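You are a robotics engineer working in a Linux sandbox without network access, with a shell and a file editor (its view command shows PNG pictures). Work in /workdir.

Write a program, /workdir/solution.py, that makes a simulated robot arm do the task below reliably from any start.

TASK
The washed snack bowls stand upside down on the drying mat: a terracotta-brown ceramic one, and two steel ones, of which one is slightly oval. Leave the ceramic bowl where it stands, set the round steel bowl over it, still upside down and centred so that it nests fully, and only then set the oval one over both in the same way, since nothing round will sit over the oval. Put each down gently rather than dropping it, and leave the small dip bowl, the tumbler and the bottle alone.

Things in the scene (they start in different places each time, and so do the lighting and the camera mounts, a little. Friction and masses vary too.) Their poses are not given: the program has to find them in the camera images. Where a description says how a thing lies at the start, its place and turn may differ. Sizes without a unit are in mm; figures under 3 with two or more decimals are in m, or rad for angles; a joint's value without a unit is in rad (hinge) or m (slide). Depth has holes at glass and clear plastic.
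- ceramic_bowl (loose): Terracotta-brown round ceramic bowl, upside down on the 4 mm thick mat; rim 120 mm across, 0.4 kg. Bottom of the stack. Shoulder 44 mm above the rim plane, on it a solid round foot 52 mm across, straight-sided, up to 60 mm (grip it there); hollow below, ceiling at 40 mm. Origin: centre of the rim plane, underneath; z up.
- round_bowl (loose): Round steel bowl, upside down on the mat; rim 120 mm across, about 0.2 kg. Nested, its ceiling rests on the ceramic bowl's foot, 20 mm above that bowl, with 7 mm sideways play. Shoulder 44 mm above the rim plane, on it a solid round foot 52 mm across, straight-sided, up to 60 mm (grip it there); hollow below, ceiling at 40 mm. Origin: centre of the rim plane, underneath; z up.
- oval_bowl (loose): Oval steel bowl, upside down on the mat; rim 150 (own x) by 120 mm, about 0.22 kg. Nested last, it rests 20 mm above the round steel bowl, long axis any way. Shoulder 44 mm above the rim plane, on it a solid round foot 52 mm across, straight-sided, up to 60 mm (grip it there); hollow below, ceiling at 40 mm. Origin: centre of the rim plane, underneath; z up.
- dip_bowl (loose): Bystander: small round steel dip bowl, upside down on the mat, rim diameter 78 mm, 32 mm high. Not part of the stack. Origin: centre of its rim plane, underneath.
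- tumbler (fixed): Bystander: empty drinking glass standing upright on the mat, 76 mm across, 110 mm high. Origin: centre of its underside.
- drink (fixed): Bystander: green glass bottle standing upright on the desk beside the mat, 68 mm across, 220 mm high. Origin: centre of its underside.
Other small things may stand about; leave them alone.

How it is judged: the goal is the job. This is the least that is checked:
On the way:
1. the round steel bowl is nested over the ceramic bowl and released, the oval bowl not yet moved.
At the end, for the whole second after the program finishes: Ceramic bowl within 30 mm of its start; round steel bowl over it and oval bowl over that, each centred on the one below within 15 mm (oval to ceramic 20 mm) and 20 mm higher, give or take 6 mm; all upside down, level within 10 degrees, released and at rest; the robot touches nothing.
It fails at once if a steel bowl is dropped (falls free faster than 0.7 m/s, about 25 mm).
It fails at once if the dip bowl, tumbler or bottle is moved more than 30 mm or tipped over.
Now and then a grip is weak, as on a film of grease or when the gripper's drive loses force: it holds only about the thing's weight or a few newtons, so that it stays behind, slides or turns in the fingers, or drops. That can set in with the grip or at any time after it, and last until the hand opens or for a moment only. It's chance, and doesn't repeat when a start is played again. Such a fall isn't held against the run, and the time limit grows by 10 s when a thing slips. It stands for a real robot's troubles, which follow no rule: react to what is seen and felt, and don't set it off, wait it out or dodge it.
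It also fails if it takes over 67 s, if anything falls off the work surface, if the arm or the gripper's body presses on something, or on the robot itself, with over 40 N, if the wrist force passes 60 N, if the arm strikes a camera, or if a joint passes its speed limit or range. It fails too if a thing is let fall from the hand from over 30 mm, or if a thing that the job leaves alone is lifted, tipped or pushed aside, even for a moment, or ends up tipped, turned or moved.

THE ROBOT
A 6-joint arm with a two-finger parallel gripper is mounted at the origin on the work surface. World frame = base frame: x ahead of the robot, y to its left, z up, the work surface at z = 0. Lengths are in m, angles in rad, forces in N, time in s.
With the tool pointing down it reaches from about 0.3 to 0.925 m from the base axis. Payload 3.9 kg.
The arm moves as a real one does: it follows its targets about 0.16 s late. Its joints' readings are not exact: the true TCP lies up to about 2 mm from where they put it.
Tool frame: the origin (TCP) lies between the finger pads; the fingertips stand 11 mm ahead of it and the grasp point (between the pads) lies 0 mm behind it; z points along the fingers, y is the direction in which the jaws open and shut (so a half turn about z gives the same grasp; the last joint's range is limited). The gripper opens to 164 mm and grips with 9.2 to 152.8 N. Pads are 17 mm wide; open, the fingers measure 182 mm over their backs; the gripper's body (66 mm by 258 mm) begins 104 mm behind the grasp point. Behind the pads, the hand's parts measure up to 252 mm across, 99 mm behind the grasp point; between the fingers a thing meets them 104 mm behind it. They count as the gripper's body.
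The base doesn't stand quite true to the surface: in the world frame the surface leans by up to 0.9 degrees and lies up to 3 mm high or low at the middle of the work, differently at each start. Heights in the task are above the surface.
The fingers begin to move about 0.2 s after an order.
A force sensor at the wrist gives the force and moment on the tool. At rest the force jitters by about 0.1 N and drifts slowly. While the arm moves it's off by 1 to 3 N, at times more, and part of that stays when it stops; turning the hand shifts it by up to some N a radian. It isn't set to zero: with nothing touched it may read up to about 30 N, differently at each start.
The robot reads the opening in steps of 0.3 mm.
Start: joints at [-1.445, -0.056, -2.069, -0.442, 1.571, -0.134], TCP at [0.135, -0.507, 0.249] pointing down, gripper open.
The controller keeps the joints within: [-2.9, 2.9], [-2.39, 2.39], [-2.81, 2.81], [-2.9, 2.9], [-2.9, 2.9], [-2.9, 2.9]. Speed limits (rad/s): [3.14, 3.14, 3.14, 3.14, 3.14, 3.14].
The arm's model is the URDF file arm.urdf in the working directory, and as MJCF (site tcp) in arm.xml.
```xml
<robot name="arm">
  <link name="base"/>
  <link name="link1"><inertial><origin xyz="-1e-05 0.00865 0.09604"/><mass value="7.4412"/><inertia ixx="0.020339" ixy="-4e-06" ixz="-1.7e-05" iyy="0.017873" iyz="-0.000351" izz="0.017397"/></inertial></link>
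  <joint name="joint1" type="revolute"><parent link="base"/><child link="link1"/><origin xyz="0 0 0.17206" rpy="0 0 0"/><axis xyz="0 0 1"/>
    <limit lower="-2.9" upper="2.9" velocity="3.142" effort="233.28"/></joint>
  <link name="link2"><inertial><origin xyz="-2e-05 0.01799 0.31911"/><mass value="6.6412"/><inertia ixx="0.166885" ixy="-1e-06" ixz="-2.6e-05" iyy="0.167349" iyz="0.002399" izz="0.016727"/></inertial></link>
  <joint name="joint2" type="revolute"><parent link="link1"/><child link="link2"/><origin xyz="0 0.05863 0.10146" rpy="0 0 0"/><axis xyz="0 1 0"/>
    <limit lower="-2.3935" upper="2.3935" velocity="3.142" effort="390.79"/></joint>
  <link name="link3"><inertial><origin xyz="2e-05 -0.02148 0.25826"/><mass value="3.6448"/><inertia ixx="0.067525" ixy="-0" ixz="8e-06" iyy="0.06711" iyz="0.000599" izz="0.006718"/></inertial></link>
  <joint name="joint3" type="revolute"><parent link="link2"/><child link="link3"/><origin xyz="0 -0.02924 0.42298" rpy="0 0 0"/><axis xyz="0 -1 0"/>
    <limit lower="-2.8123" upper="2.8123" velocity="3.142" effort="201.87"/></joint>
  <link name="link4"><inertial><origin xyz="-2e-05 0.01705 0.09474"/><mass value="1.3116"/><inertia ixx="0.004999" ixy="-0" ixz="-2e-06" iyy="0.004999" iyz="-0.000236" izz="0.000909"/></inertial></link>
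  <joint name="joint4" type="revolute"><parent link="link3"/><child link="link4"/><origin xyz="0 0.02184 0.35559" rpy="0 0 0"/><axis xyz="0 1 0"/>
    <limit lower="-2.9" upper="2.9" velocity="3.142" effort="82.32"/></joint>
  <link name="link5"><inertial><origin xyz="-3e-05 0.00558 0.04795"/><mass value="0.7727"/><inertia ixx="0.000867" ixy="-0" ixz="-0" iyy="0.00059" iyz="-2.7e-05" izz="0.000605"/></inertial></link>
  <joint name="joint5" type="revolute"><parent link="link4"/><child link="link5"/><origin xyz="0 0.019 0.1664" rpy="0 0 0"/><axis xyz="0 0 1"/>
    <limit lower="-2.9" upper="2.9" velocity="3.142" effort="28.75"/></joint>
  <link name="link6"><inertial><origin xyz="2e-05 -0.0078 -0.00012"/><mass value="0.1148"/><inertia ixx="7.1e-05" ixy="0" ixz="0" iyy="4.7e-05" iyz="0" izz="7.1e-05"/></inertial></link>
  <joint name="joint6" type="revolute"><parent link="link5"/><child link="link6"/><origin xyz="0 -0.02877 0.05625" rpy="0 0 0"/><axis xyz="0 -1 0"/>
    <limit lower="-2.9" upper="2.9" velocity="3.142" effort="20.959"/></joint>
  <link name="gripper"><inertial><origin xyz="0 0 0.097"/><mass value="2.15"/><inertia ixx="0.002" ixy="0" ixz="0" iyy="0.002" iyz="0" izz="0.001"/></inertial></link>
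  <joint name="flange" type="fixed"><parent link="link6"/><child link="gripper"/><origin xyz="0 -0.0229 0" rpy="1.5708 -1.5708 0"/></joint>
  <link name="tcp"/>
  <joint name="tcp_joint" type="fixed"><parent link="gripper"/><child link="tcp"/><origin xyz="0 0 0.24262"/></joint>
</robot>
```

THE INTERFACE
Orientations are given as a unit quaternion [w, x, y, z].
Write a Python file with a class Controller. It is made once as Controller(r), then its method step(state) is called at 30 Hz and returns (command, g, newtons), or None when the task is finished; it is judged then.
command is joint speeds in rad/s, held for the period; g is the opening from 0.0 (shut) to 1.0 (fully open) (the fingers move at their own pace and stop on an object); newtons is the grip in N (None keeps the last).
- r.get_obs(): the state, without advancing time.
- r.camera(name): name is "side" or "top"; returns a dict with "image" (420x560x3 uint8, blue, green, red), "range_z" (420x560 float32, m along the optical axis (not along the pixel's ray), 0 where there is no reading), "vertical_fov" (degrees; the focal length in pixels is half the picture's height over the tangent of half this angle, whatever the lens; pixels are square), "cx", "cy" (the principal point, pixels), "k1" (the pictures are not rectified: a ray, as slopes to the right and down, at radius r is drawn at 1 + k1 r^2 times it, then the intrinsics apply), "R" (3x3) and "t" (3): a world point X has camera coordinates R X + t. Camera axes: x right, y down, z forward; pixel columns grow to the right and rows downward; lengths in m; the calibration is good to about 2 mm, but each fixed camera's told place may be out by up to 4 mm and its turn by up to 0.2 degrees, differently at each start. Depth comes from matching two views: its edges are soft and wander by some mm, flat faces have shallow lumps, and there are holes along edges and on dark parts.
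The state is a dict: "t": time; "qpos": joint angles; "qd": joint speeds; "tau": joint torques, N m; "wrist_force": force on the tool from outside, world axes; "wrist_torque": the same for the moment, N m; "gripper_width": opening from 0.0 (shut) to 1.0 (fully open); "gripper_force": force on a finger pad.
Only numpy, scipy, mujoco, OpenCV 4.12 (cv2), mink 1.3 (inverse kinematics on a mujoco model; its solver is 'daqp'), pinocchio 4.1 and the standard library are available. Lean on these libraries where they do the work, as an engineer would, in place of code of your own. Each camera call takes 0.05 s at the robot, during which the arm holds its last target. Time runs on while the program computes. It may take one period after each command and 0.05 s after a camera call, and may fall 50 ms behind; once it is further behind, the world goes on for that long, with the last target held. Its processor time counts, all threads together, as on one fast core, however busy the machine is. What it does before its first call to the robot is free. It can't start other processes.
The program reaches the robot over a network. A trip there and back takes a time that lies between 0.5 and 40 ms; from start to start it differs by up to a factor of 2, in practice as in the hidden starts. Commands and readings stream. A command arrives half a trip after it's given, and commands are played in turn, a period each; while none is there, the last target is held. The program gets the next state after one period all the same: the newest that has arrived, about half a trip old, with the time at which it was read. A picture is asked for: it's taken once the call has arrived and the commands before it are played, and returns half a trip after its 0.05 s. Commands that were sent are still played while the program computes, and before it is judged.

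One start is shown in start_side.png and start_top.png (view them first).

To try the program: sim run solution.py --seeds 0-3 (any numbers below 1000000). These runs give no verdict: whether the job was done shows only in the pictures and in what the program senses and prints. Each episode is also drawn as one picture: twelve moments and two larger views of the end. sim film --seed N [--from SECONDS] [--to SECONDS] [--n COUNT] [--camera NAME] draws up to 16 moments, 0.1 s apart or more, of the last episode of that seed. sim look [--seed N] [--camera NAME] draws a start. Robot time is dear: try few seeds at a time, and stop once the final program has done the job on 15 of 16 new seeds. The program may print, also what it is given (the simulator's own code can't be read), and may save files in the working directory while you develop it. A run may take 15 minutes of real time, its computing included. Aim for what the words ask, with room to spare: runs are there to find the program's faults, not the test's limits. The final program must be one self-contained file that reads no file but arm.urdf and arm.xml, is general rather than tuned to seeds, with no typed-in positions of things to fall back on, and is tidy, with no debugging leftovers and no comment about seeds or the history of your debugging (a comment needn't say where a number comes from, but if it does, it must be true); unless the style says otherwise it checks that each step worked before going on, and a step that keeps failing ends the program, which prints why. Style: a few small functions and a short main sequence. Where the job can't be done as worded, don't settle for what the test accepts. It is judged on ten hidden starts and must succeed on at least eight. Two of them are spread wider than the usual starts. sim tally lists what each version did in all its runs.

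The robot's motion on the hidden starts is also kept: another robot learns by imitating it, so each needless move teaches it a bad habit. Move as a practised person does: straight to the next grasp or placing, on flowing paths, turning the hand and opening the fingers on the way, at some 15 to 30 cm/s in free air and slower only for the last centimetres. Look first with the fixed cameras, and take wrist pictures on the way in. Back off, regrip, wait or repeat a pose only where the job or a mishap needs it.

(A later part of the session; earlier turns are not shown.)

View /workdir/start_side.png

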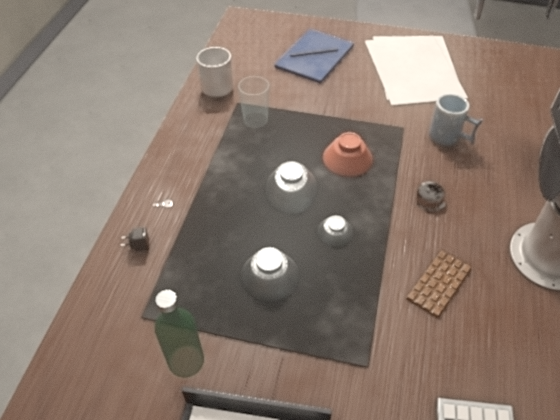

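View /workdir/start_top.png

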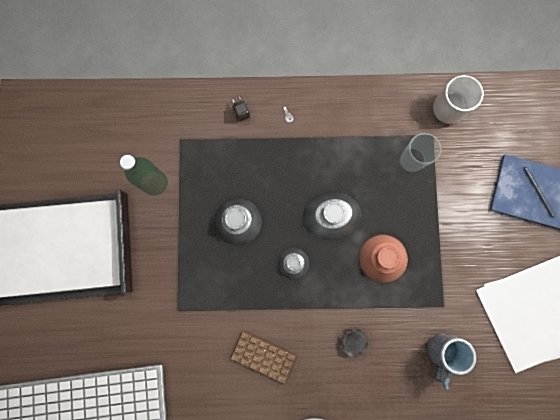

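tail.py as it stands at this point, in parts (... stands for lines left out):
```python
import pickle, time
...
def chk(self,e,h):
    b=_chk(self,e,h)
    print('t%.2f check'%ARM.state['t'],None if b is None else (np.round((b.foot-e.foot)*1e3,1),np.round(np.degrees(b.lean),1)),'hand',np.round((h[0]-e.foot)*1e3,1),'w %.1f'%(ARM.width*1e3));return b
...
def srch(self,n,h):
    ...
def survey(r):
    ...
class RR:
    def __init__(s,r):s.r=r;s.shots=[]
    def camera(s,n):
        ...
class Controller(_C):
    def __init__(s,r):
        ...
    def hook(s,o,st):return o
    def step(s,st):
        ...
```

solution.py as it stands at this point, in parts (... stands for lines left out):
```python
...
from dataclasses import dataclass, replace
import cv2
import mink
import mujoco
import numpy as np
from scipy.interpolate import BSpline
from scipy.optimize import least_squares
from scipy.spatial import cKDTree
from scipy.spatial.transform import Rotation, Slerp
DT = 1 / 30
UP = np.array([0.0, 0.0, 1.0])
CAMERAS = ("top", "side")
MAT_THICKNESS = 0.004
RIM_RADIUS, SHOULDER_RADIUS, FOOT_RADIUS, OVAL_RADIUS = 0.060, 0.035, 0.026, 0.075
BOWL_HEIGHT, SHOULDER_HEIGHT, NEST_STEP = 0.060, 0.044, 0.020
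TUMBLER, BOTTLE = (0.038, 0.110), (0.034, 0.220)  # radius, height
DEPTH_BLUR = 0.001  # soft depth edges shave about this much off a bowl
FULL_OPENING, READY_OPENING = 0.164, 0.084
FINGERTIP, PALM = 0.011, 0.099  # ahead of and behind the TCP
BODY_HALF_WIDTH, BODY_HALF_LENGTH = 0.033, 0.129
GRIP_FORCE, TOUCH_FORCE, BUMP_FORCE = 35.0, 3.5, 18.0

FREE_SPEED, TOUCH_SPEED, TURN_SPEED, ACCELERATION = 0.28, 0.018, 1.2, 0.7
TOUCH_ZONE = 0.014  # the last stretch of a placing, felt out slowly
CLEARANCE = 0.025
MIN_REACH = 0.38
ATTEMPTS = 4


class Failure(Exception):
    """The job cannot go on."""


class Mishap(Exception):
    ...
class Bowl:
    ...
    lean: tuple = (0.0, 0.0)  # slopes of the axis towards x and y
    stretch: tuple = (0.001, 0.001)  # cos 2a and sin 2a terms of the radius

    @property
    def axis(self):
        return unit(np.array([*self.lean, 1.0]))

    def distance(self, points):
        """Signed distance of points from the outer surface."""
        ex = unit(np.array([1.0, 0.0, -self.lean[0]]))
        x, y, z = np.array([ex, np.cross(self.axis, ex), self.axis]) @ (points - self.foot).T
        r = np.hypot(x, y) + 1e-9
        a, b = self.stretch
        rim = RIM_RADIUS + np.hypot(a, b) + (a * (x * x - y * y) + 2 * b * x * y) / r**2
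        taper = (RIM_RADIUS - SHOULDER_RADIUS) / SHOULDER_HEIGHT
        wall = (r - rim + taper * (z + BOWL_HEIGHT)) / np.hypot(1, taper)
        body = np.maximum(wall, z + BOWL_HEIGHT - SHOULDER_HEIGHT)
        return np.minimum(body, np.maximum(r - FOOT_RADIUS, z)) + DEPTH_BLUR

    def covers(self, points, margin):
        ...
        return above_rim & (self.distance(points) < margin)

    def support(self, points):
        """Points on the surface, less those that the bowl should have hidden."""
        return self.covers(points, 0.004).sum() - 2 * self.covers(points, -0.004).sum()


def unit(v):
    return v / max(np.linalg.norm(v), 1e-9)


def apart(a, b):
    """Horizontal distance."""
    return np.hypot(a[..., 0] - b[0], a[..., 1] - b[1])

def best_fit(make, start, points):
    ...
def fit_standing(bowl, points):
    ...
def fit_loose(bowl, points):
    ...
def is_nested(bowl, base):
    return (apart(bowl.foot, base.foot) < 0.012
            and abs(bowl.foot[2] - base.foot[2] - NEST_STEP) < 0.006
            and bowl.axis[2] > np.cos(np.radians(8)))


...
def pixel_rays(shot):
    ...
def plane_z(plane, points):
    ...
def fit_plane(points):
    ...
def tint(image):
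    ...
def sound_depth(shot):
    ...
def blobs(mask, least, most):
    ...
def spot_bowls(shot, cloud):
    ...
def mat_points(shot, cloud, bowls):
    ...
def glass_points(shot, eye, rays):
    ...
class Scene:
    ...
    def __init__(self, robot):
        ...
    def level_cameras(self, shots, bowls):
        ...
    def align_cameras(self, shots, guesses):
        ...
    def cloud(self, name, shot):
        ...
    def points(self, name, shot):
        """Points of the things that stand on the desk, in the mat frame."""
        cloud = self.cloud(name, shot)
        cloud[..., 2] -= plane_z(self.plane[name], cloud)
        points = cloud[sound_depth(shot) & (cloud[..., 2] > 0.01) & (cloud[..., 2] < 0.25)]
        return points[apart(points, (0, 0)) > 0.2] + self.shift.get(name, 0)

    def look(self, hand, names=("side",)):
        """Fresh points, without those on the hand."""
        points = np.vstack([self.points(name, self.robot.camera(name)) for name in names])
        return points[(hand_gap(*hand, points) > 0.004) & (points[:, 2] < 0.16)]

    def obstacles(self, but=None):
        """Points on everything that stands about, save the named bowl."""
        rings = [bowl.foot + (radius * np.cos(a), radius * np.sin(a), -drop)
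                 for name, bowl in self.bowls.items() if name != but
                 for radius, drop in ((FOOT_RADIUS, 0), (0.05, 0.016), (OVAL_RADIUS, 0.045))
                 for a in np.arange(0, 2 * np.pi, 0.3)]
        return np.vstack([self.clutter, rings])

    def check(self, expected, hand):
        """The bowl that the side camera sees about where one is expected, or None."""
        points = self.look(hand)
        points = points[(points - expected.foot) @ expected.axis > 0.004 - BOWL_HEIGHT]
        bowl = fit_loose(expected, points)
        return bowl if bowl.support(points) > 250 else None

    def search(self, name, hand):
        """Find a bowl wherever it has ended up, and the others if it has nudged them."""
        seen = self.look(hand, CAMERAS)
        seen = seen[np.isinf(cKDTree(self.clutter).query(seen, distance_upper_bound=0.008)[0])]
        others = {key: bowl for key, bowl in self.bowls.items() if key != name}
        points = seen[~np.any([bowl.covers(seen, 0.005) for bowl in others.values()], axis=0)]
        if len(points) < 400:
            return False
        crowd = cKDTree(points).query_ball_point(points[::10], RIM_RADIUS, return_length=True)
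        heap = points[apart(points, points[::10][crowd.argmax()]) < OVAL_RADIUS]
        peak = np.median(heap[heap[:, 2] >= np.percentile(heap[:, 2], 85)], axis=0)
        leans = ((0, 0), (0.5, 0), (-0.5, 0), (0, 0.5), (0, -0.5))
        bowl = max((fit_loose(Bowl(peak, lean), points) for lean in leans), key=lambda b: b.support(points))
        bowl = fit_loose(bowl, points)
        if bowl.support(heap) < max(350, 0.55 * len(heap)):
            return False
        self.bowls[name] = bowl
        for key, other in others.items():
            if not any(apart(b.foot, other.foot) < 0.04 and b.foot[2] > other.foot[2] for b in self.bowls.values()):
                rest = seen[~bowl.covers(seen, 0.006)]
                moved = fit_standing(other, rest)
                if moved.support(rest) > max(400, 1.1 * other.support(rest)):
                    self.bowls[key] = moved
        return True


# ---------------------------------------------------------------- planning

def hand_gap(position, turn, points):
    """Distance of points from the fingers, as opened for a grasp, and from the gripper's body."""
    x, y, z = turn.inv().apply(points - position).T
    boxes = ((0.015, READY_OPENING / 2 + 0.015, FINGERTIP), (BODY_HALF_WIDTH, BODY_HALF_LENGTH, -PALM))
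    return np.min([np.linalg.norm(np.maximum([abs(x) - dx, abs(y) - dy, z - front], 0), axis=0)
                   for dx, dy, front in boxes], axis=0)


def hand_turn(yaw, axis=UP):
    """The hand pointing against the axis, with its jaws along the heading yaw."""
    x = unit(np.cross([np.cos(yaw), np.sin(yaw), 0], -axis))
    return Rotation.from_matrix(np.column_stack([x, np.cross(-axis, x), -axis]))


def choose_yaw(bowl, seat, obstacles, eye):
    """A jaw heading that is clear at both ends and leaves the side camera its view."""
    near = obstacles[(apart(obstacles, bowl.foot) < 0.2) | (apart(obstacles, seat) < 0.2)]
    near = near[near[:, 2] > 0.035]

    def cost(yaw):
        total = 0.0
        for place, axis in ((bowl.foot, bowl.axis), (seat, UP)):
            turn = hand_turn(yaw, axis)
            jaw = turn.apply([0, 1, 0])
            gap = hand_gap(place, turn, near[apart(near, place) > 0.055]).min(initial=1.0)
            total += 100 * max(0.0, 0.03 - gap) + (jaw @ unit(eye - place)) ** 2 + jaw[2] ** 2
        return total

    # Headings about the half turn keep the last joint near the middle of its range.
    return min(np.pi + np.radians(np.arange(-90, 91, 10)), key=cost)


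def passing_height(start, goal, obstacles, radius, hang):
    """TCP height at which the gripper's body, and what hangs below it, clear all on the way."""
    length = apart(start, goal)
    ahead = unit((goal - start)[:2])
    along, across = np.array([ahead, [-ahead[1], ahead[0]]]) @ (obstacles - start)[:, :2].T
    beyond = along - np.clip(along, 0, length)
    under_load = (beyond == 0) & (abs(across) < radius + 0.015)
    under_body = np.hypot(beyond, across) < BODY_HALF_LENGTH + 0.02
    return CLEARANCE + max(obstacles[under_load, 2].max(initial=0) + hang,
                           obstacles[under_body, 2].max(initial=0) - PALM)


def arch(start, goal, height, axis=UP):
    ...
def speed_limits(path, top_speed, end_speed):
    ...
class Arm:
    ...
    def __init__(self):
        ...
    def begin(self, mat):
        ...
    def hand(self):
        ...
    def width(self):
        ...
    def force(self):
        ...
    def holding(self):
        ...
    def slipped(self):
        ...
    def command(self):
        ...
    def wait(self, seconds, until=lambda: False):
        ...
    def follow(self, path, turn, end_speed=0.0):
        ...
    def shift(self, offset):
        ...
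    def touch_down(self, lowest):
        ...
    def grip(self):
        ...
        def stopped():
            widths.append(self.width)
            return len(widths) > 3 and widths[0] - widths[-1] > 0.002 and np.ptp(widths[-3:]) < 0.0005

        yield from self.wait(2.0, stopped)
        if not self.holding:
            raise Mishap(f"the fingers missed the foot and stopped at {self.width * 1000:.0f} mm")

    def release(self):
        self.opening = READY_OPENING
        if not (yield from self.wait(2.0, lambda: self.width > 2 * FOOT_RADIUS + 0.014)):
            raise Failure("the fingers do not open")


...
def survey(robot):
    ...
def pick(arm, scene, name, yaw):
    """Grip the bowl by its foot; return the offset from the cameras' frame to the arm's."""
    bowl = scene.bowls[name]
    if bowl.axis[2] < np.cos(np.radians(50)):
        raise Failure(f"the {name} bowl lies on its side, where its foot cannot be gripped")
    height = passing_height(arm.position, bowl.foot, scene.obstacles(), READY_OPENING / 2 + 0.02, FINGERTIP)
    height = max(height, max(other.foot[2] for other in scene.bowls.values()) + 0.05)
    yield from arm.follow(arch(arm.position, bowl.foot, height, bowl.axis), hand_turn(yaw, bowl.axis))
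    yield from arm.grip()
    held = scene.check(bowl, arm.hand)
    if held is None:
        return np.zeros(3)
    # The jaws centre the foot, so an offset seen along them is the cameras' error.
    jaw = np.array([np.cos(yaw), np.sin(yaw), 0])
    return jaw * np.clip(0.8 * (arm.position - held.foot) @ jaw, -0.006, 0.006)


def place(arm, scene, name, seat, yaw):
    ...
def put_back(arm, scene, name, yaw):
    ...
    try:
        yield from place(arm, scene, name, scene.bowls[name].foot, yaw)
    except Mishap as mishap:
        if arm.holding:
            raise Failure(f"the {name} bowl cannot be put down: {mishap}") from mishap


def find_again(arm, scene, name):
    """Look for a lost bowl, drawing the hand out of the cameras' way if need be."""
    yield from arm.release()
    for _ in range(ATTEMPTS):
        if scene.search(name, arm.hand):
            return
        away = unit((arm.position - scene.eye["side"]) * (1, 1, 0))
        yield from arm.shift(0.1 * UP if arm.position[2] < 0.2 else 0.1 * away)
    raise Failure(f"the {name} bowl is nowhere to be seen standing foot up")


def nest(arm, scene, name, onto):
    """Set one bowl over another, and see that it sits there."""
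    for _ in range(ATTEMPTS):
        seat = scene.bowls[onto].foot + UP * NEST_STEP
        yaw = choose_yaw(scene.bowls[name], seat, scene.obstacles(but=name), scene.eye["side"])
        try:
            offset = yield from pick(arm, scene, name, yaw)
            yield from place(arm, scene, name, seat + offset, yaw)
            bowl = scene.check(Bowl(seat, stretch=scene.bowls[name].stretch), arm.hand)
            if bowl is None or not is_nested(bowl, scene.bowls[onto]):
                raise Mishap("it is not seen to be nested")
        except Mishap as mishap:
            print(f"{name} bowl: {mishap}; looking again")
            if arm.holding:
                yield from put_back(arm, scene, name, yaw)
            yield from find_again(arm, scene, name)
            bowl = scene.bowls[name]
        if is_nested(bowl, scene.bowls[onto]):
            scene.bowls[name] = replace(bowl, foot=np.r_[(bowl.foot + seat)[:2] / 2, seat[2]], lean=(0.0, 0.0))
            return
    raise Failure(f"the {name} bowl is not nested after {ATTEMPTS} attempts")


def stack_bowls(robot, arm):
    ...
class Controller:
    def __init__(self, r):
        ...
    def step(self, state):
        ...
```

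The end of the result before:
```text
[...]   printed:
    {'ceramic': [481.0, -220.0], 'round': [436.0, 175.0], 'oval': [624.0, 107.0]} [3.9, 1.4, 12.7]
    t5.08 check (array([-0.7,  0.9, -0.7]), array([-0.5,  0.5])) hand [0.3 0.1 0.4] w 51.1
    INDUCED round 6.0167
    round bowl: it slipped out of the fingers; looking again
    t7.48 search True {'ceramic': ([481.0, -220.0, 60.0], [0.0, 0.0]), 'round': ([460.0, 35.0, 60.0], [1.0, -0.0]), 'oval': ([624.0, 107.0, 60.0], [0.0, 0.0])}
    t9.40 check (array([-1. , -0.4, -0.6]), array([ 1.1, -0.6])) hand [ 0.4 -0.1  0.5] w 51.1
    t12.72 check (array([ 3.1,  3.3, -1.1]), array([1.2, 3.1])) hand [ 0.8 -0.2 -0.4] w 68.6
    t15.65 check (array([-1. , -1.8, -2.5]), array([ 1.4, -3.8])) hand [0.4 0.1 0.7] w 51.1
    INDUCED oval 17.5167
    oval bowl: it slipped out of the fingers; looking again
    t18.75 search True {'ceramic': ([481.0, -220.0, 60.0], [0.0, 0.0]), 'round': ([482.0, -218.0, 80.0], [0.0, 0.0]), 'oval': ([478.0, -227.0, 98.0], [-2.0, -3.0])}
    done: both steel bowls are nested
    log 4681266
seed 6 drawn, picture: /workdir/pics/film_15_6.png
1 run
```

```bash
cd /workdir; sim film --seed 4 --from 16.4 --to 20.3 --n 16 --camera side
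```

View /workdir/pics/film_14_5.png

```text
picture: /workdir/pics/part_0_4.png
```

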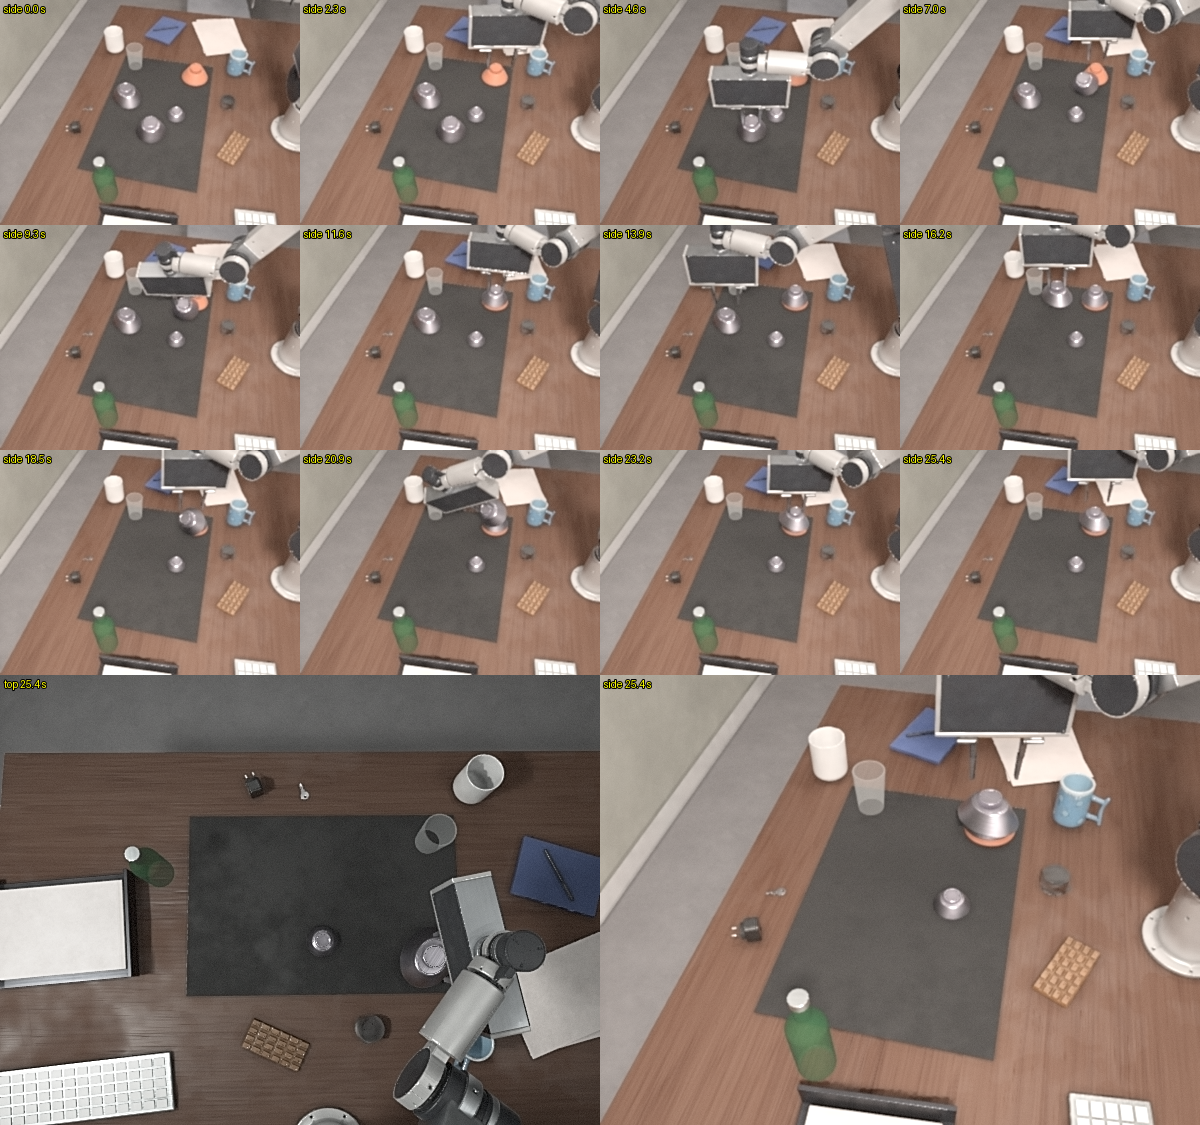

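View /workdir/pics/part_0_4.png

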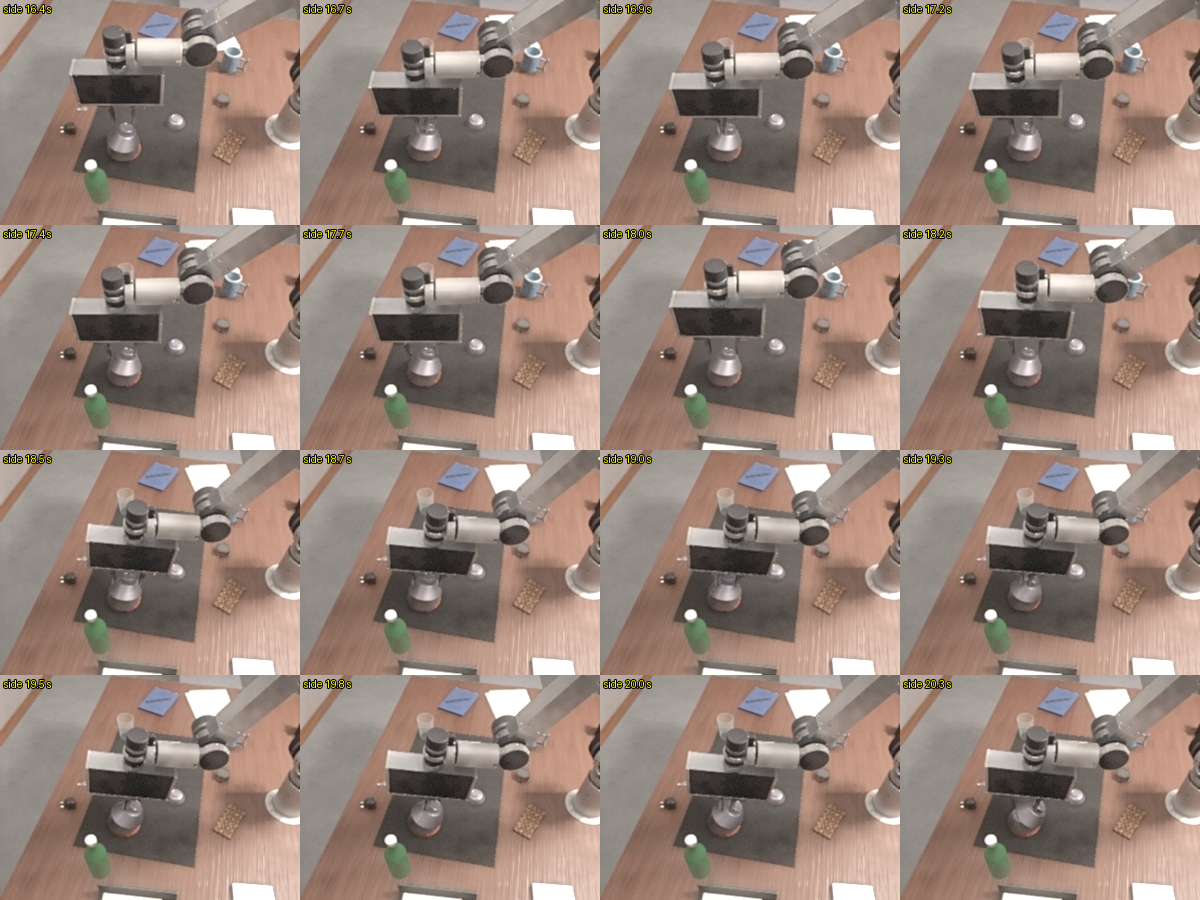

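```bash
cd /workdir; python3 -c "
import cv2,numpy as np
a=cv2.imread('pics/part_0_4.png')
t=[cv2.resize(a[r*225+90:r*225+180,c*300+80:c*300+170],None,fx=4,fy=4,interpolation=cv2.INTER_CUBIC) for r in range(4) for c in range(4)]
cv2.imwrite('a.png',np.vstack([np.hstack(t[i*4:i*4+4]) for i in range(4)]))"; sim film --seed 4 --from 19.0 --to 19.6 --n 4 --camera side
```

View /workdir/a.png

```text
picture: /workdir/pics/part_1_4.png
```

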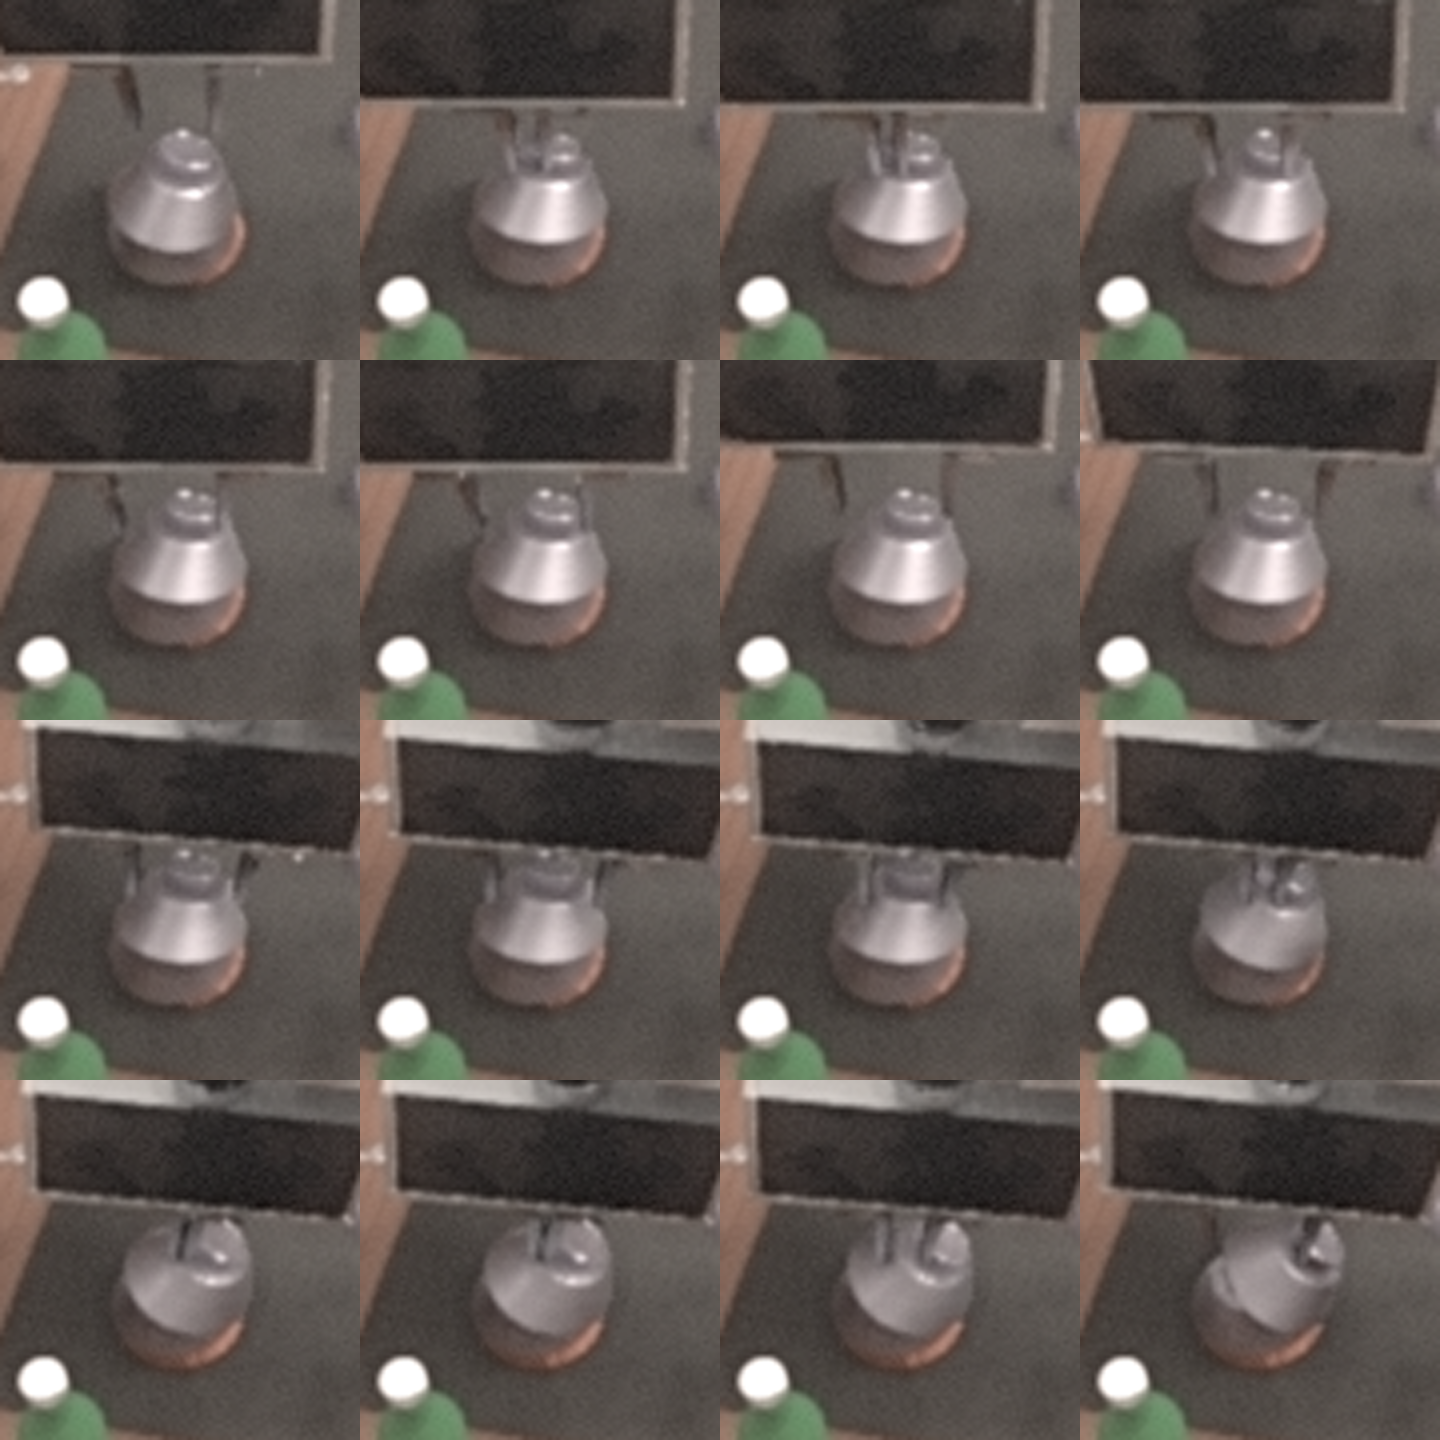

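```bash
cd /workdir; python3 - <<'E'
s=open('solution.py').read()
def rep(a,b,n=1):
    global s
    assert s.count(a)==n,(a,s.count(a))
    s=s.replace(a,b)
rep('''def hand_gap(position, turn, points):
    """Distance of points from the fingers, as opened for a grasp, and from the gripper's body."""
    x, y, z = turn.inv().apply(points - position).T
    boxes = ((0.015, READY_OPENING / 2 + 0.015, FINGERTIP), (BODY_HALF_WIDTH, BODY_HALF_LENGTH, -PALM))
    return np.min([np.linalg.norm(np.maximum([abs(x) - dx, abs(y) - dy, z - front], 0), axis=0)
                   for dx, dy, front in boxes], axis=0)
''','''def hand_gap(position, turn, width, points):
    """Distance of points from the two fingers and the gripper's body."""
    x, y, z = turn.inv().apply(points - position).T
    fingers = [abs(x) - 0.012, abs(abs(y) - width / 2 - 0.007) - 0.007, z - FINGERTIP]
    body = [abs(x) - BODY_HALF_WIDTH, abs(y) - BODY_HALF_LENGTH, z + PALM]
    return np.linalg.norm(np.maximum([fingers, body], 0), axis=1).min(axis=0)
''')
rep("def look(self, hand,","def look(self, arm,")
rep("hand_gap(*hand, points)","hand_gap(*arm.hand, arm.width, points)")
rep("def check(self, expected, hand)","def check(self, expected, arm)")
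rep("self.look(hand","self.look(arm",2)
rep("def search(self, name, hand)","def search(self, name, arm)")
rep(", arm.hand)",", arm)",3)
rep('''

def unit(v):''','''
    def foot_support(self, points):
        """Points on the foot's top face."""
        offsets = points - self.foot
        return ((abs(offsets @ self.axis) < 0.005) & (np.linalg.norm(offsets, axis=1) < 0.8 * FOOT_RADIUS)).sum()


def unit(v):''')
rep("0.55 * len(heap)):","0.55 * len(heap)) or bowl.foot_support(heap) < 130:")
a=s.index("def choose_yaw");b=s.index("def passing_height")
s=s[:a]+'''def choose_yaw(bowl, seat, obstacles, eye):
    """A jaw heading that is clear at both ends and leaves the side camera its view."""
    tall = obstacles[obstacles[:, 2] > 0.035]
    ends = [(place, axis, tall[(apart(tall, place) > 0.055) & (apart(tall, place) < 0.3)])
            for place, axis in ((bowl.foot, bowl.axis), (seat, UP))]

    def gap(yaw):
        return min(hand_gap(place, hand_turn(yaw, axis), READY_OPENING, near).min(initial=1.0)
                   for place, axis, near in ends)

    def cost(yaw):
        jaws = [(hand_turn(yaw, axis).apply([0, 1, 0]), unit(eye - place)) for place, axis, _ in ends]
        return 100 * max(0.0, 0.03 - gap(yaw)) + sum((jaw @ view) ** 2 + jaw[2] ** 2 for jaw, view in jaws)

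    # Headings about the half turn keep the last joint within its range.
    yaw = min(np.pi + np.radians(np.arange(-70, 91, 10)), key=cost)
    if gap(yaw) == 0:
        raise Failure("there is no room for the hand at the bowl")
    return yaw


'''+s[b:]
a=s.index("def find_again");b=s.index("def nest(")
s=s[:a]+'''def find_again(arm, scene, name):
    """Draw the hand clear and look for a lost bowl, moving out of the cameras' way if need be."""
    yield from arm.loosen()
    if arm.position[2] < LOOK_HEIGHT - 0.005:
        back = arm.turn.apply(-UP) + UP
        yield from arm.shift(back * (LOOK_HEIGHT - arm.position[2]) / back[2])
    yield from arm.release()
    for _ in range(3):
        if scene.search(name, arm):
            return
        away = unit((arm.position - scene.eye["side"]) * (1, 1, 0))
        yield from arm.shift(0.14 * away + 0.04 * UP)
    if not scene.search(name, arm):
        raise Failure(f"the {name} bowl is nowhere to be seen standing foot up")


'''+s[b:]
rep('''    def release(self):''','''    def loosen(self):
        """Stop squeezing, without spreading the fingers into whatever lies beside them."""
        if self.opening == 0:
            self.opening = self.width + 0.008
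            yield from self.wait(0.5, lambda: self.state["gripper_force"] < 1.0)

    def release(self):''')
rep("ATTEMPTS = 4","LOOK_HEIGHT = 0.15\nATTEMPTS = 5")
rep("np.radians(50)","np.radians(60)")
open('solution.py','w').write(s)
t=open('tail.py').read().replace("h[0]-e.foot","h.hand[0]-e.foot");open('tail.py','w').write(t)
E
cat > off2.py <<'E'
import pickle,numpy as np,glob,solution as S
np.set_printoptions(precision=1,suppress=True,linewidth=200)
class R:
    d={}
    def camera(s,n):return s.d[n]
fs=S.Bowl.foot_support
def f(s,p):
    v=fs(s,p);print('     foot',v,'support',s.support(p),len(p));return v
S.Bowl.foot_support=f
for fn in sorted(glob.glob('log_*.pkl')):
    L,sh=pickle.load(open(fn,'rb'));r=R();r.d={n:c for n,t,c in sh[:2]};sc=S.Scene(r);arm=S.Arm();print(fn,'q range',L[:,19:25].min(0),L[:,19:25].max(0))
    i=2;name='round'
    while i<len(sh)-1:
        n,t,c=sh[i];row=L[np.argmin(abs(L[:,0]-t))];arm.state=dict(qpos=row[19:25],gripper_width=row[10]/.164);arm.begin(sc.mat);r.d[n]=c
        if n=='top':
            r.d['side']=sh[i+1][2];i+=1;ok=sc.search(name,arm);print('  search',name,ok,sc.bowls[name].foot*1e3,np.degrees(np.arctan(sc.bowls[name].lean)))
        elif row[10]<.06:
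            b=sc.check(sc.bowls[name],arm);print('  held',(b.foot-arm.position)*1e3,np.degrees(b.lean))
        else:
            seat=sc.bowls['ceramic'].foot+S.UP*(.02 if name=='round' else .04);e=S.Bowl(seat,stretch=sc.bowls[name].stretch)
            b=sc.check(e,arm);print('  nest',(b.foot-seat)*1e3,np.degrees(b.lean));sc.bowls[name]=e;name='oval'
        i+=1
# last joint against jaw heading
for p in([.45,-.3],[.45,.3],[.7,0]):
  for y in(-70,0,90):
    arm.state['qpos']=L[0,19:25];arm.begin(sc.mat)
    g=np.r_[p,.06];p0=arm.position.copy();sl=S.Slerp([0,1],S.Rotation.concatenate([arm.turn,S.hand_turn(np.pi+np.radians(y))]))
    for u in np.linspace(0,1,150):arm.position=p0+(g-p0)*u;arm.turn=sl(u);arm.command()
    print(p,y,'%.2f'%arm.commanded.q[5])
E
python3 off2.py
```

```text
log_4681266.pkl q range [-1.4 -0.5 -2.5 -1.1  1.6 -0.1] [ 0.2  0.5 -1.9 -0.1  1.6  1.8]
  held [-0.5  0.3 -1. ] [0.1 0.2]
     foot 404 support 2533 2764
  search round True [460.3  35.1  59.8] [ 1.4 -0.4]
  held [-0.1 -0.7  0.4] [1.9 0.9]
  nest [ 4.1  1.8 -0.6] [2.6 2.6]
  held [-2.5 -2.  -2.4] [-0.1 -3.3]
     foot 133 support 2055 2454
  search oval True [ 483.4 -227.6   99.8] [ 2.4 -1.8]
log_4754826.pkl q range [-1.4 -0.3 -2.4 -1.1  1.4 -0.1] [ 0.3  0.4 -2.1 -0.4  1.6  1.7]
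  held [ 7.4  0.7 -1.1] [ 1.6 -1.2]
     foot 218 support 1603 1792
  search round True [593.1 111.3  59.1] [-0.7 -0.7]
  held [ 6.6 -1.   0.1] [ 0.6 -3.1]
  nest [1.5 2.3 2. ] [1.1 1.2]
  held [ 7.3 -1.1 -1.6] [ 3.7 -2.8]
     foot 275 support 2104 2884
  search oval True [498.3  87.3  73.9] [ 2.7 12.3]
  held [ 5.   1.1 -2.3] [ 3.2 10.4]
  nest [-1.3  1.7  1.6] [-2.3 -0.7]
log_5865963.pkl q range [-1.4 -0.2 -2.3 -1.1  1.6 -0.1] [ 0.1  0.5 -1.9 -0.4  1.6  1.5]
  held [-1.2  1.7 -3.1] [-1.3 -1.2]
  nest [4.7 3.8 1.4] [1.5 4.7]
  held [-0.1 -0.6  0.6] [-0.8  0. ]
  nest [ 7.8 -5.4  0.8] [ 2.2 -6.4]
log_6698040.pkl q range [-1.4 -0.3 -2.4 -1.1  1.  -0.1] [ 0.1  0.6 -1.8 -0.1  1.6  1.6]
  held [-2.9  0.1 -2.3] [-1.2 -0.5]
     foot 419 support 2704 3142
  search round True [ 463.7 -143.9   76.7] [12.2 19.5]
  held [-0.9  0.7 -0.9] [10.7 21.9]
  nest [ 3.   3.5 -1. ] [-0.4  2.1]
  held [-0.8  2.   0.9] [0.4 2.7]
     foot 341 support 2320 2839
  search oval True [ 467.7 -202.6   83.2] [36.  35.1]
  held [-0.3 -4.   1.4] [45.3 37.9]
  nest [8.2 3.1 0.8] [ 3.5 -2.7]
log_6981652.pkl q range [-1.4 -0.2 -2.5 -1.2  1.  -0.1] [ 0.5  0.6 -1.8 -0.4  1.6  1.8]
  held [-5.  -1.2 -2.8] [-2.6 -4.8]
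     foot 135 support 1280 1580
  search round True [ 441.4 -171.6   57.4] [-1.4 -3.6]
  held [-2.3  2.4 -1. ] [-1.5 -3.2]
  nest [ 1.4  1.9 -3. ] [2.8 0.5]
  held [-0.6 -3.6 -1.9] [-0.2 -2.3]
     foot 460 support 3006 3281
  search oval True [627.8 174.   80.8] [-18.1  30.3]
  held [-1.3 -0.2 -0.6] [-15.4  34.4]
  nest [ 7.9 -5.7 -2.8] [ 3.9 -1.8]
log_7927967.pkl q range [-1.4 -0.1 -2.4 -1.1  1.6 -0.1] [ 0.1  0.5 -1.8 -0.4  1.6  1.5]
  held [ 0.8 -1.5 -1.7] [ 1.1 -3. ]
  nest [ 0.5 -3.2 -0.9] [ 1.4 -3.1]
  held [-3.2 -2.8 -2.7] [ 0.1 -3.3]
  nest [ 0.9 -6.2  0.2] [ 0.6 -3.4]
[0.45, -0.3] -70 2.08
[0.45, -0.3] 0 0.86
[0.45, -0.3] 90 -0.71
[0.45, 0.3] -70 2.85
[0.45, 0.3] 0 2.02
[0.45, 0.3] 90 0.45
[0.7, 0] -70 2.69
[0.7, 0] 0 1.47
[0.7, 0] 90 -0.10
```

```bash
cd /workdir; sed -i 's/np.arange(-70, 91, 10)/np.arange(-40, 131, 10)/; s/# Headings about the half turn keep the last joint within its range./# These headings give every grasp once, and keep the last joint within its range./' solution.py
cat > ov.py <<'E'
import pickle,numpy as np,glob,cv2,sys,solution as S
class R:
    def camera(s,n):return s.d[n]
def proj(c,X):
    p=X@np.array(c['R']).T+c['t'];q=p[:,:2]/p[:,2:];q*=1+c['k1']*(q**2).sum(1,keepdims=True)
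    return q*210/np.tan(np.radians(c['vertical_fov'])/2)+[c['cx'],c['cy']]
a=np.linspace(0,6.283,25);C=np.c_[np.cos(a),np.sin(a),0*a]
def tile(sc,n,c,f,zs):
    def W(X):X=X-sc.shift[n];X[:,2]+=S.plane_z(sc.plane[n],X);return proj(c,X)
    u,v=W(np.r_[f[:2],.045][None])[0].astype(int);im=cv2.resize(c['image'][v-42:v+42,u-42:u+42],None,fx=4,fy=4,interpolation=cv2.INTER_CUBIC)
    for r,z in[(.06,0),(.026,zs)]:
        for p in (W(C*r+np.r_[f[:2],z])-[u-42,v-42]+.5)*4: cv2.circle(im,tuple(p.astype(int)),1,(0,255,0),-1)
    return im
if __name__=='__main__':
  rows=[]
  for fn in sorted(glob.glob('log_*.pkl'))[1:]:
    L,sh=pickle.load(open(fn,'rb'));r=R();r.d={n:c for n,t,c in sh[:2]};sc=S.Scene(r);f=sc.bowls['ceramic'].foot
    rel=[c for i,(n,t,c) in enumerate(sh) if n=='side' and sh[i-1][0]=='side' and L[np.argmin(abs(L[:,0]-t)),10]>.06]
    rows.append(np.hstack([tile(sc,'top',sh[0][2],f,.06),tile(sc,'top',sh[0][2],sc.bowls['round'].foot,.06),tile(sc,'side',sh[1][2],f,.06),tile(sc,'side',rel[0],f,.08),tile(sc,'side',sh[-1][2],f,.1)]))
  cv2.imwrite('a.png',np.vstack(rows))
E
python3 ov.py
```

View /workdir/a.png

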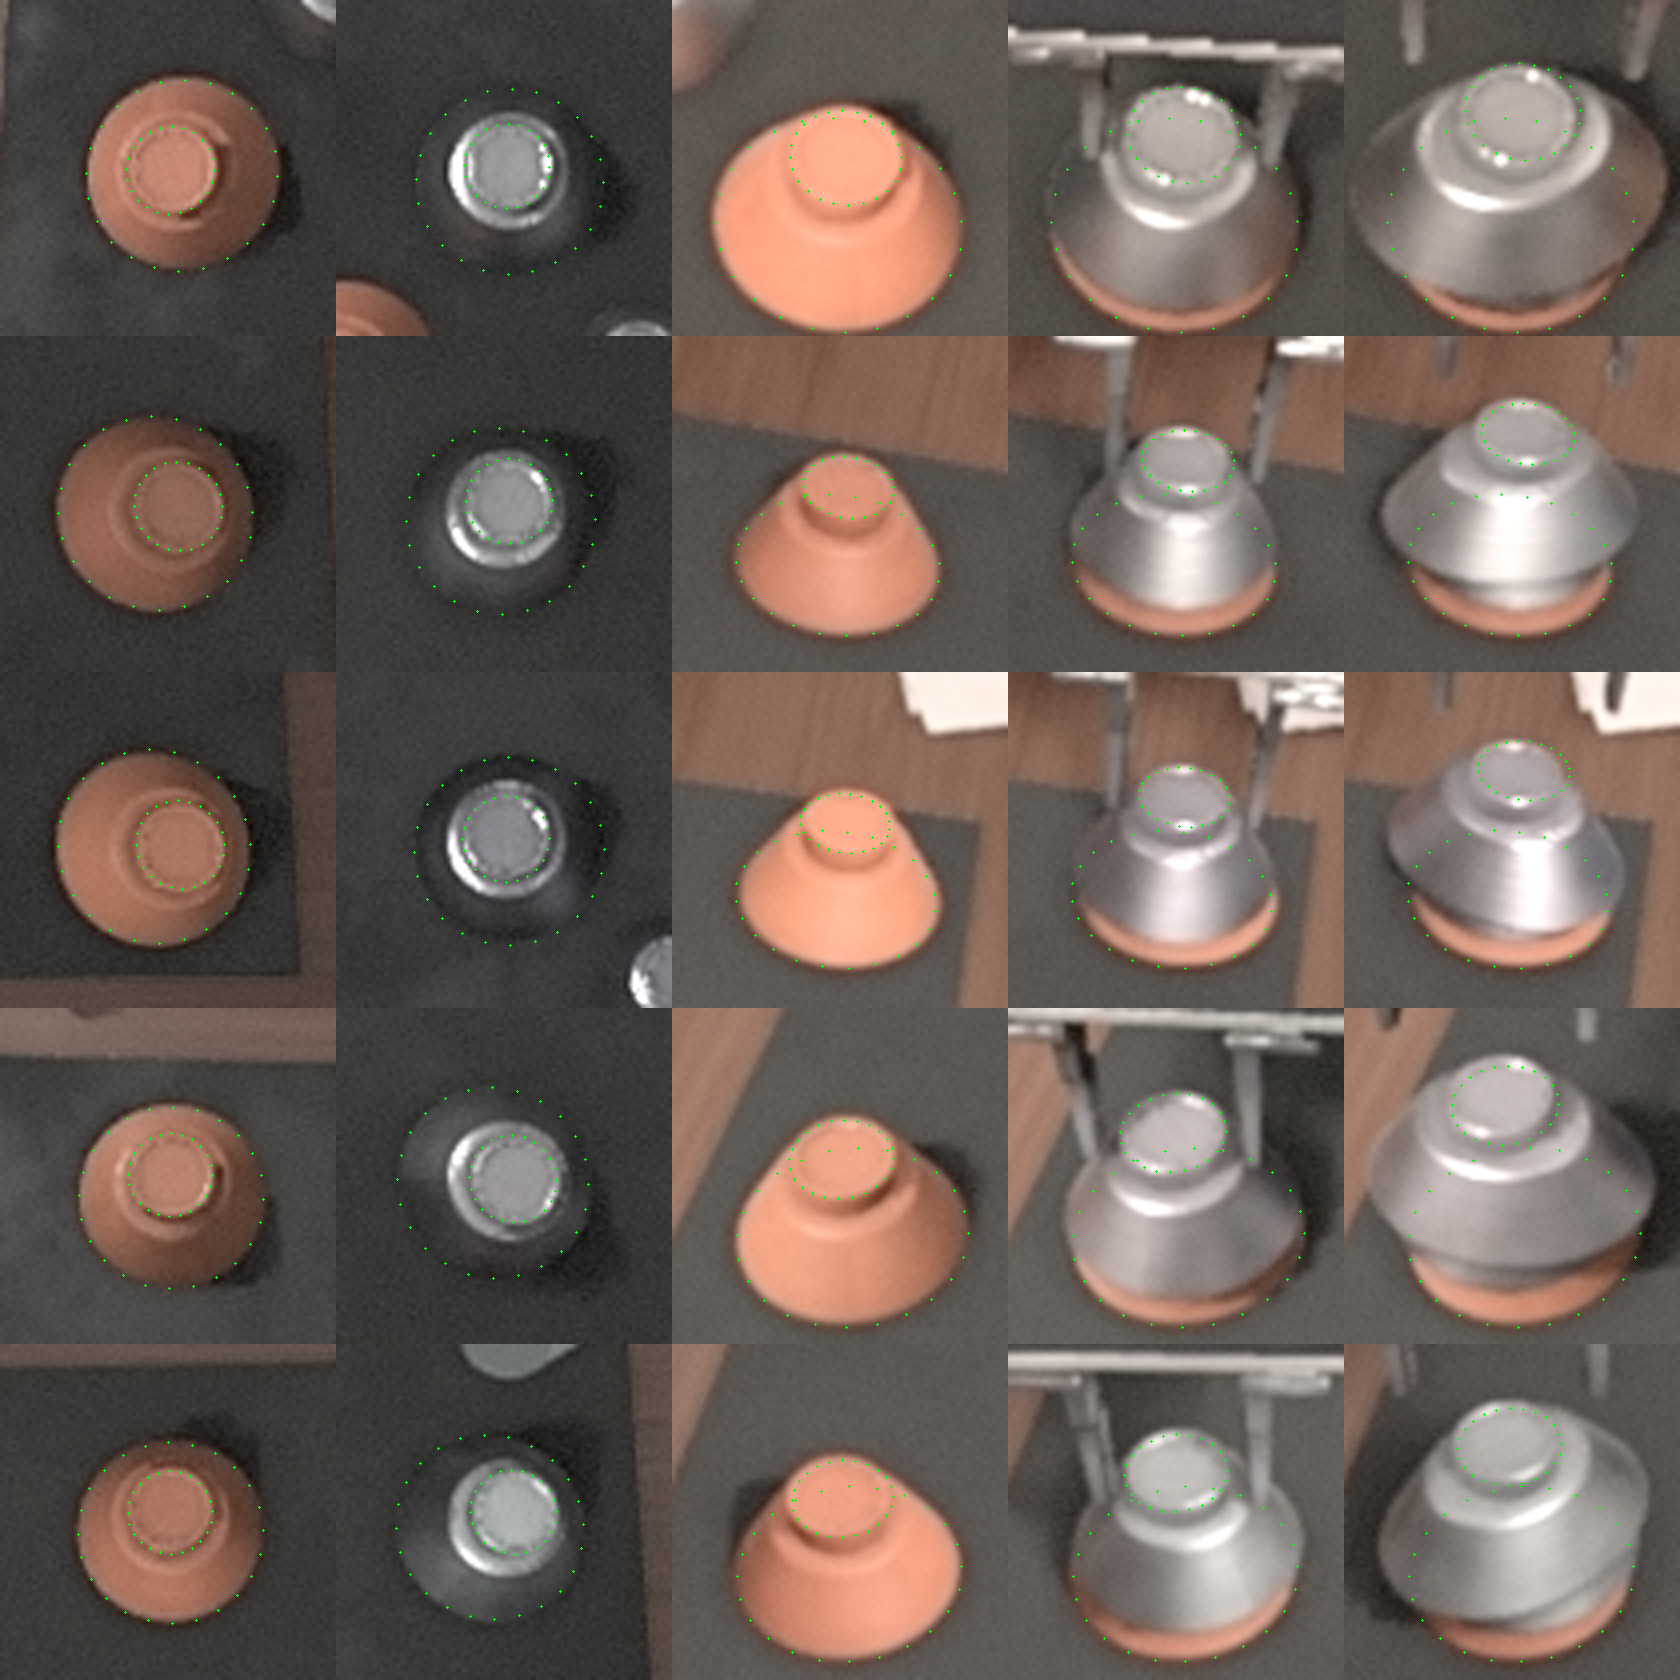

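```bash
cd /workdir; python3 - <<'E'
s=open('solution.py').read()
def rep(a,b,n=1):
    global s
    assert s.count(a)==n,(a,s.count(a))
    s=s.replace(a,b)
rep('''    def distance(self''','''    @property
    def middle(self):
        """The point on the axis that a fit pins down best."""
        return self.foot - self.axis * 0.6 * BOWL_HEIGHT

    def distance(self''')
rep("(apart(bowl.foot, base.foot) < 0.012","(apart(bowl.middle, base.foot) < 0.011")
rep("(arm.position - held.foot) @ jaw","(bowl.middle - held.middle) @ jaw")
rep("(bowl.foot + seat)[:2] / 2","(bowl.middle + 2 * seat)[:2] / 3")
open('solution.py','w').write(s)
E
rm log_*; (cat solution.py tail.py drop.py; echo "FR={'round':0.68,'oval':0.78}") > dev.py; sim run dev.py --seeds 4;  (cat solution.py tail.py drop.py; echo "FR={'round':0.7,'oval':0.66}") > dev.py; sim run dev.py --seeds 7-8
```

```text
seed 4: ran (29.75 s, 0.38 s of it while the program computed)
  peaks (forces smoothed over 0.04 s; joint_speed as a share of its limit): {'wrist_N': 18.65, 'joint_speed': 0.61}
  printed:
    {'ceramic': [617.0, 204.0], 'round': [588.0, -3.0], 'oval': [612.0, -181.0]} [2.8, 2.4, 13.3]
    t4.01 check (array([-2.4, -1. , -0.5]), array([-0.2,  0.5])) hand [0.7 0.2 0.9] w 51.1
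    INDUCED round 5.1
    round bowl: it slipped out of the fingers; looking again
    t6.70 search True {'ceramic': ([617.0, 204.0, 60.0], [0.0, 0.0]), 'round': ([612.0, 172.0, 78.0], [-5.0, -22.0]), 'oval': ([610.0, -183.0, 60.0], [0.0, 0.0])}
    t8.50 check (array([-1.7, -0.2, -0.9]), array([ -6.5, -25.8])) hand [0.8 0.1 1. ] w 51.4
    t11.33 check (array([-0.4, -1.7, -0.6]), array([-2.1,  0.9])) hand [0.6 0.  0.4] w 68.6
    t14.37 check (array([-4.8,  2.8, -2.2]), array([-2.3, -0.7])) hand [ 0.7 -0.4  0.9] w 51.1
    INDUCED oval 16.1
    oval bowl: it slipped out of the fingers; looking again
    t17.63 search True {'ceramic': ([617.0, 204.0, 60.0], [0.0, 0.0]), 'round': ([617.0, 203.0, 80.0], [0.0, 0.0]), 'oval': ([612.0, 232.0, 94.0], [-5.0, 29.0])}
    oval bowl: the fingers missed the foot and stopped at 1 mm; looking again
    t22.18 search True {'ceramic': ([617.0, 204.0, 60.0], [0.0, 0.0]), 'round': ([617.0, 203.0, 80.0], [0.0, 0.0]), 'oval': ([599.0, 159.0, 91.0], [-19.0, -26.0])}
    t24.78 check (array([-1.2, -0.8, -2.9]), array([-22.9, -32.2])) hand [ 0.6 -0.1  0.9] w 51.1
    t27.65 check (array([-2.9, -3.2, -0.4]), array([-2.5, -3.4])) hand [0.1 0.1 1.5] w 68.6
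    done: both steel bowls are nested
    log 6678701
seed 4 drawn, picture: /workdir/pics/film_16_4.png
1 run
seed 7: ran (19.56 s, 0.28 s of it while the program computed)
  peaks (forces smoothed over 0.04 s; joint_speed as a share of its limit): {'wrist_N': 10.87, 'joint_speed': 0.61}
  printed:
    {'ceramic': [504.0, -125.0], 'round': [636.0, -32.0], 'oval': [454.0, 113.0]} [0.8, 3.1, 13.6]
    t4.07 check (array([-2. ,  1.2, -2.8]), array([ 0.1, -1.9])) hand [0.7 0.2 0.8] w 51.1
    INDUCED round 5.0583
    round bowl: it slipped out of the fingers; looking again
    t6.69 search True {'ceramic': ([504.0, -125.0, 60.0], [0.0, 0.0]), 'round': ([510.0, -121.0, 81.0], [2.0, 4.0]), 'oval': ([454.0, 113.0, 60.0], [0.0, 0.0])}
    t9.08 check (array([-0.3, -1.9, -2. ]), array([ 1. , -4.2])) hand [0.7 0.2 0.7] w 51.1
    INDUCED oval 10.3083
    oval bowl: it slipped out of the fingers; looking again
    t11.81 search True {'ceramic': ([504.0, -125.0, 60.0], [0.0, 0.0]), 'round': ([506.0, -124.0, 80.0], [0.0, 0.0]), 'oval': ([486.0, -65.0, 83.0], [-20.0, 45.0])}
    t14.25 check None hand [0.5 0.2 0.6] w 51.1
    t17.48 check (array([-2.7,  2.8,  0.9]), array([-2.7,  1.5])) hand [ 0.  -0.  -0.7] w 68.6
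    done: both steel bowls are nested
    log 6333805
seed 8: ran (25.09 s, 0.31 s of it while the program computed)
  peaks (forces smoothed over 0.04 s; joint_speed as a share of its limit): {'wrist_N': 16.2, 'joint_speed': 0.49}
  printed:
    {'ceramic': [427.0, 226.0], 'round': [428.0, -185.0], 'oval': [642.0, -12.0]} [0.9, 3.9, 13.3]
    t4.00 check (array([ 1.3, -0.4,  1.3]), array([0.6, 1.4])) hand [ 0.7 -0.2  0.6] w 51.1
    INDUCED round 5.6
    round bowl: it slipped out of the fingers; looking again
    t7.10 search True {'ceramic': ([427.0, 230.0, 60.0], [0.0, 0.0]), 'round': ([424.0, 125.0, 76.0], [-1.0, -20.0]), 'oval': ([642.0, -12.0, 60.0], [0.0, 0.0])}
    t9.08 check (array([-2.5, -3.9, -1. ]), array([ -1.8, -25.4])) hand [ 0.8 -0.1  0.7] w 51.1
    t11.97 check (array([ 3.6, -1.5,  1.5]), array([3. , 0.6])) hand [ 1.6 -0.   0.6] w 68.3
    t14.78 check (array([-1.6, -4.6, -0.1]), array([-0.2, -5. ])) hand [ 0.8 -0.   0.9] w 51.1
    INDUCED oval 16.175
    oval bowl: it slipped out of the fingers; looking again
    t17.74 search True {'ceramic': ([427.0, 230.0, 60.0], [0.0, 0.0]), 'round': ([428.0, 229.0, 80.0], [0.0, 0.0]), 'oval': ([407.0, 177.0, 85.0], [-15.0, -43.0])}
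    t20.20 check (array([10.7, -3. ,  1.5]), array([ -4.4, -53.5])) hand [13.4 -3.8  4.7] w 50.6
    t22.99 check (array([-4.9, -5.2,  2.5]), array([ 1.7, -0.2])) hand [-5.   0.6  6.2] w 67.8
    done: both steel bowls are nested
    log 3549099
seed 7 drawn, picture: /workdir/pics/film_18_7.png
seed 8 drawn, picture: /workdir/pics/film_18_8.png
2 run
```

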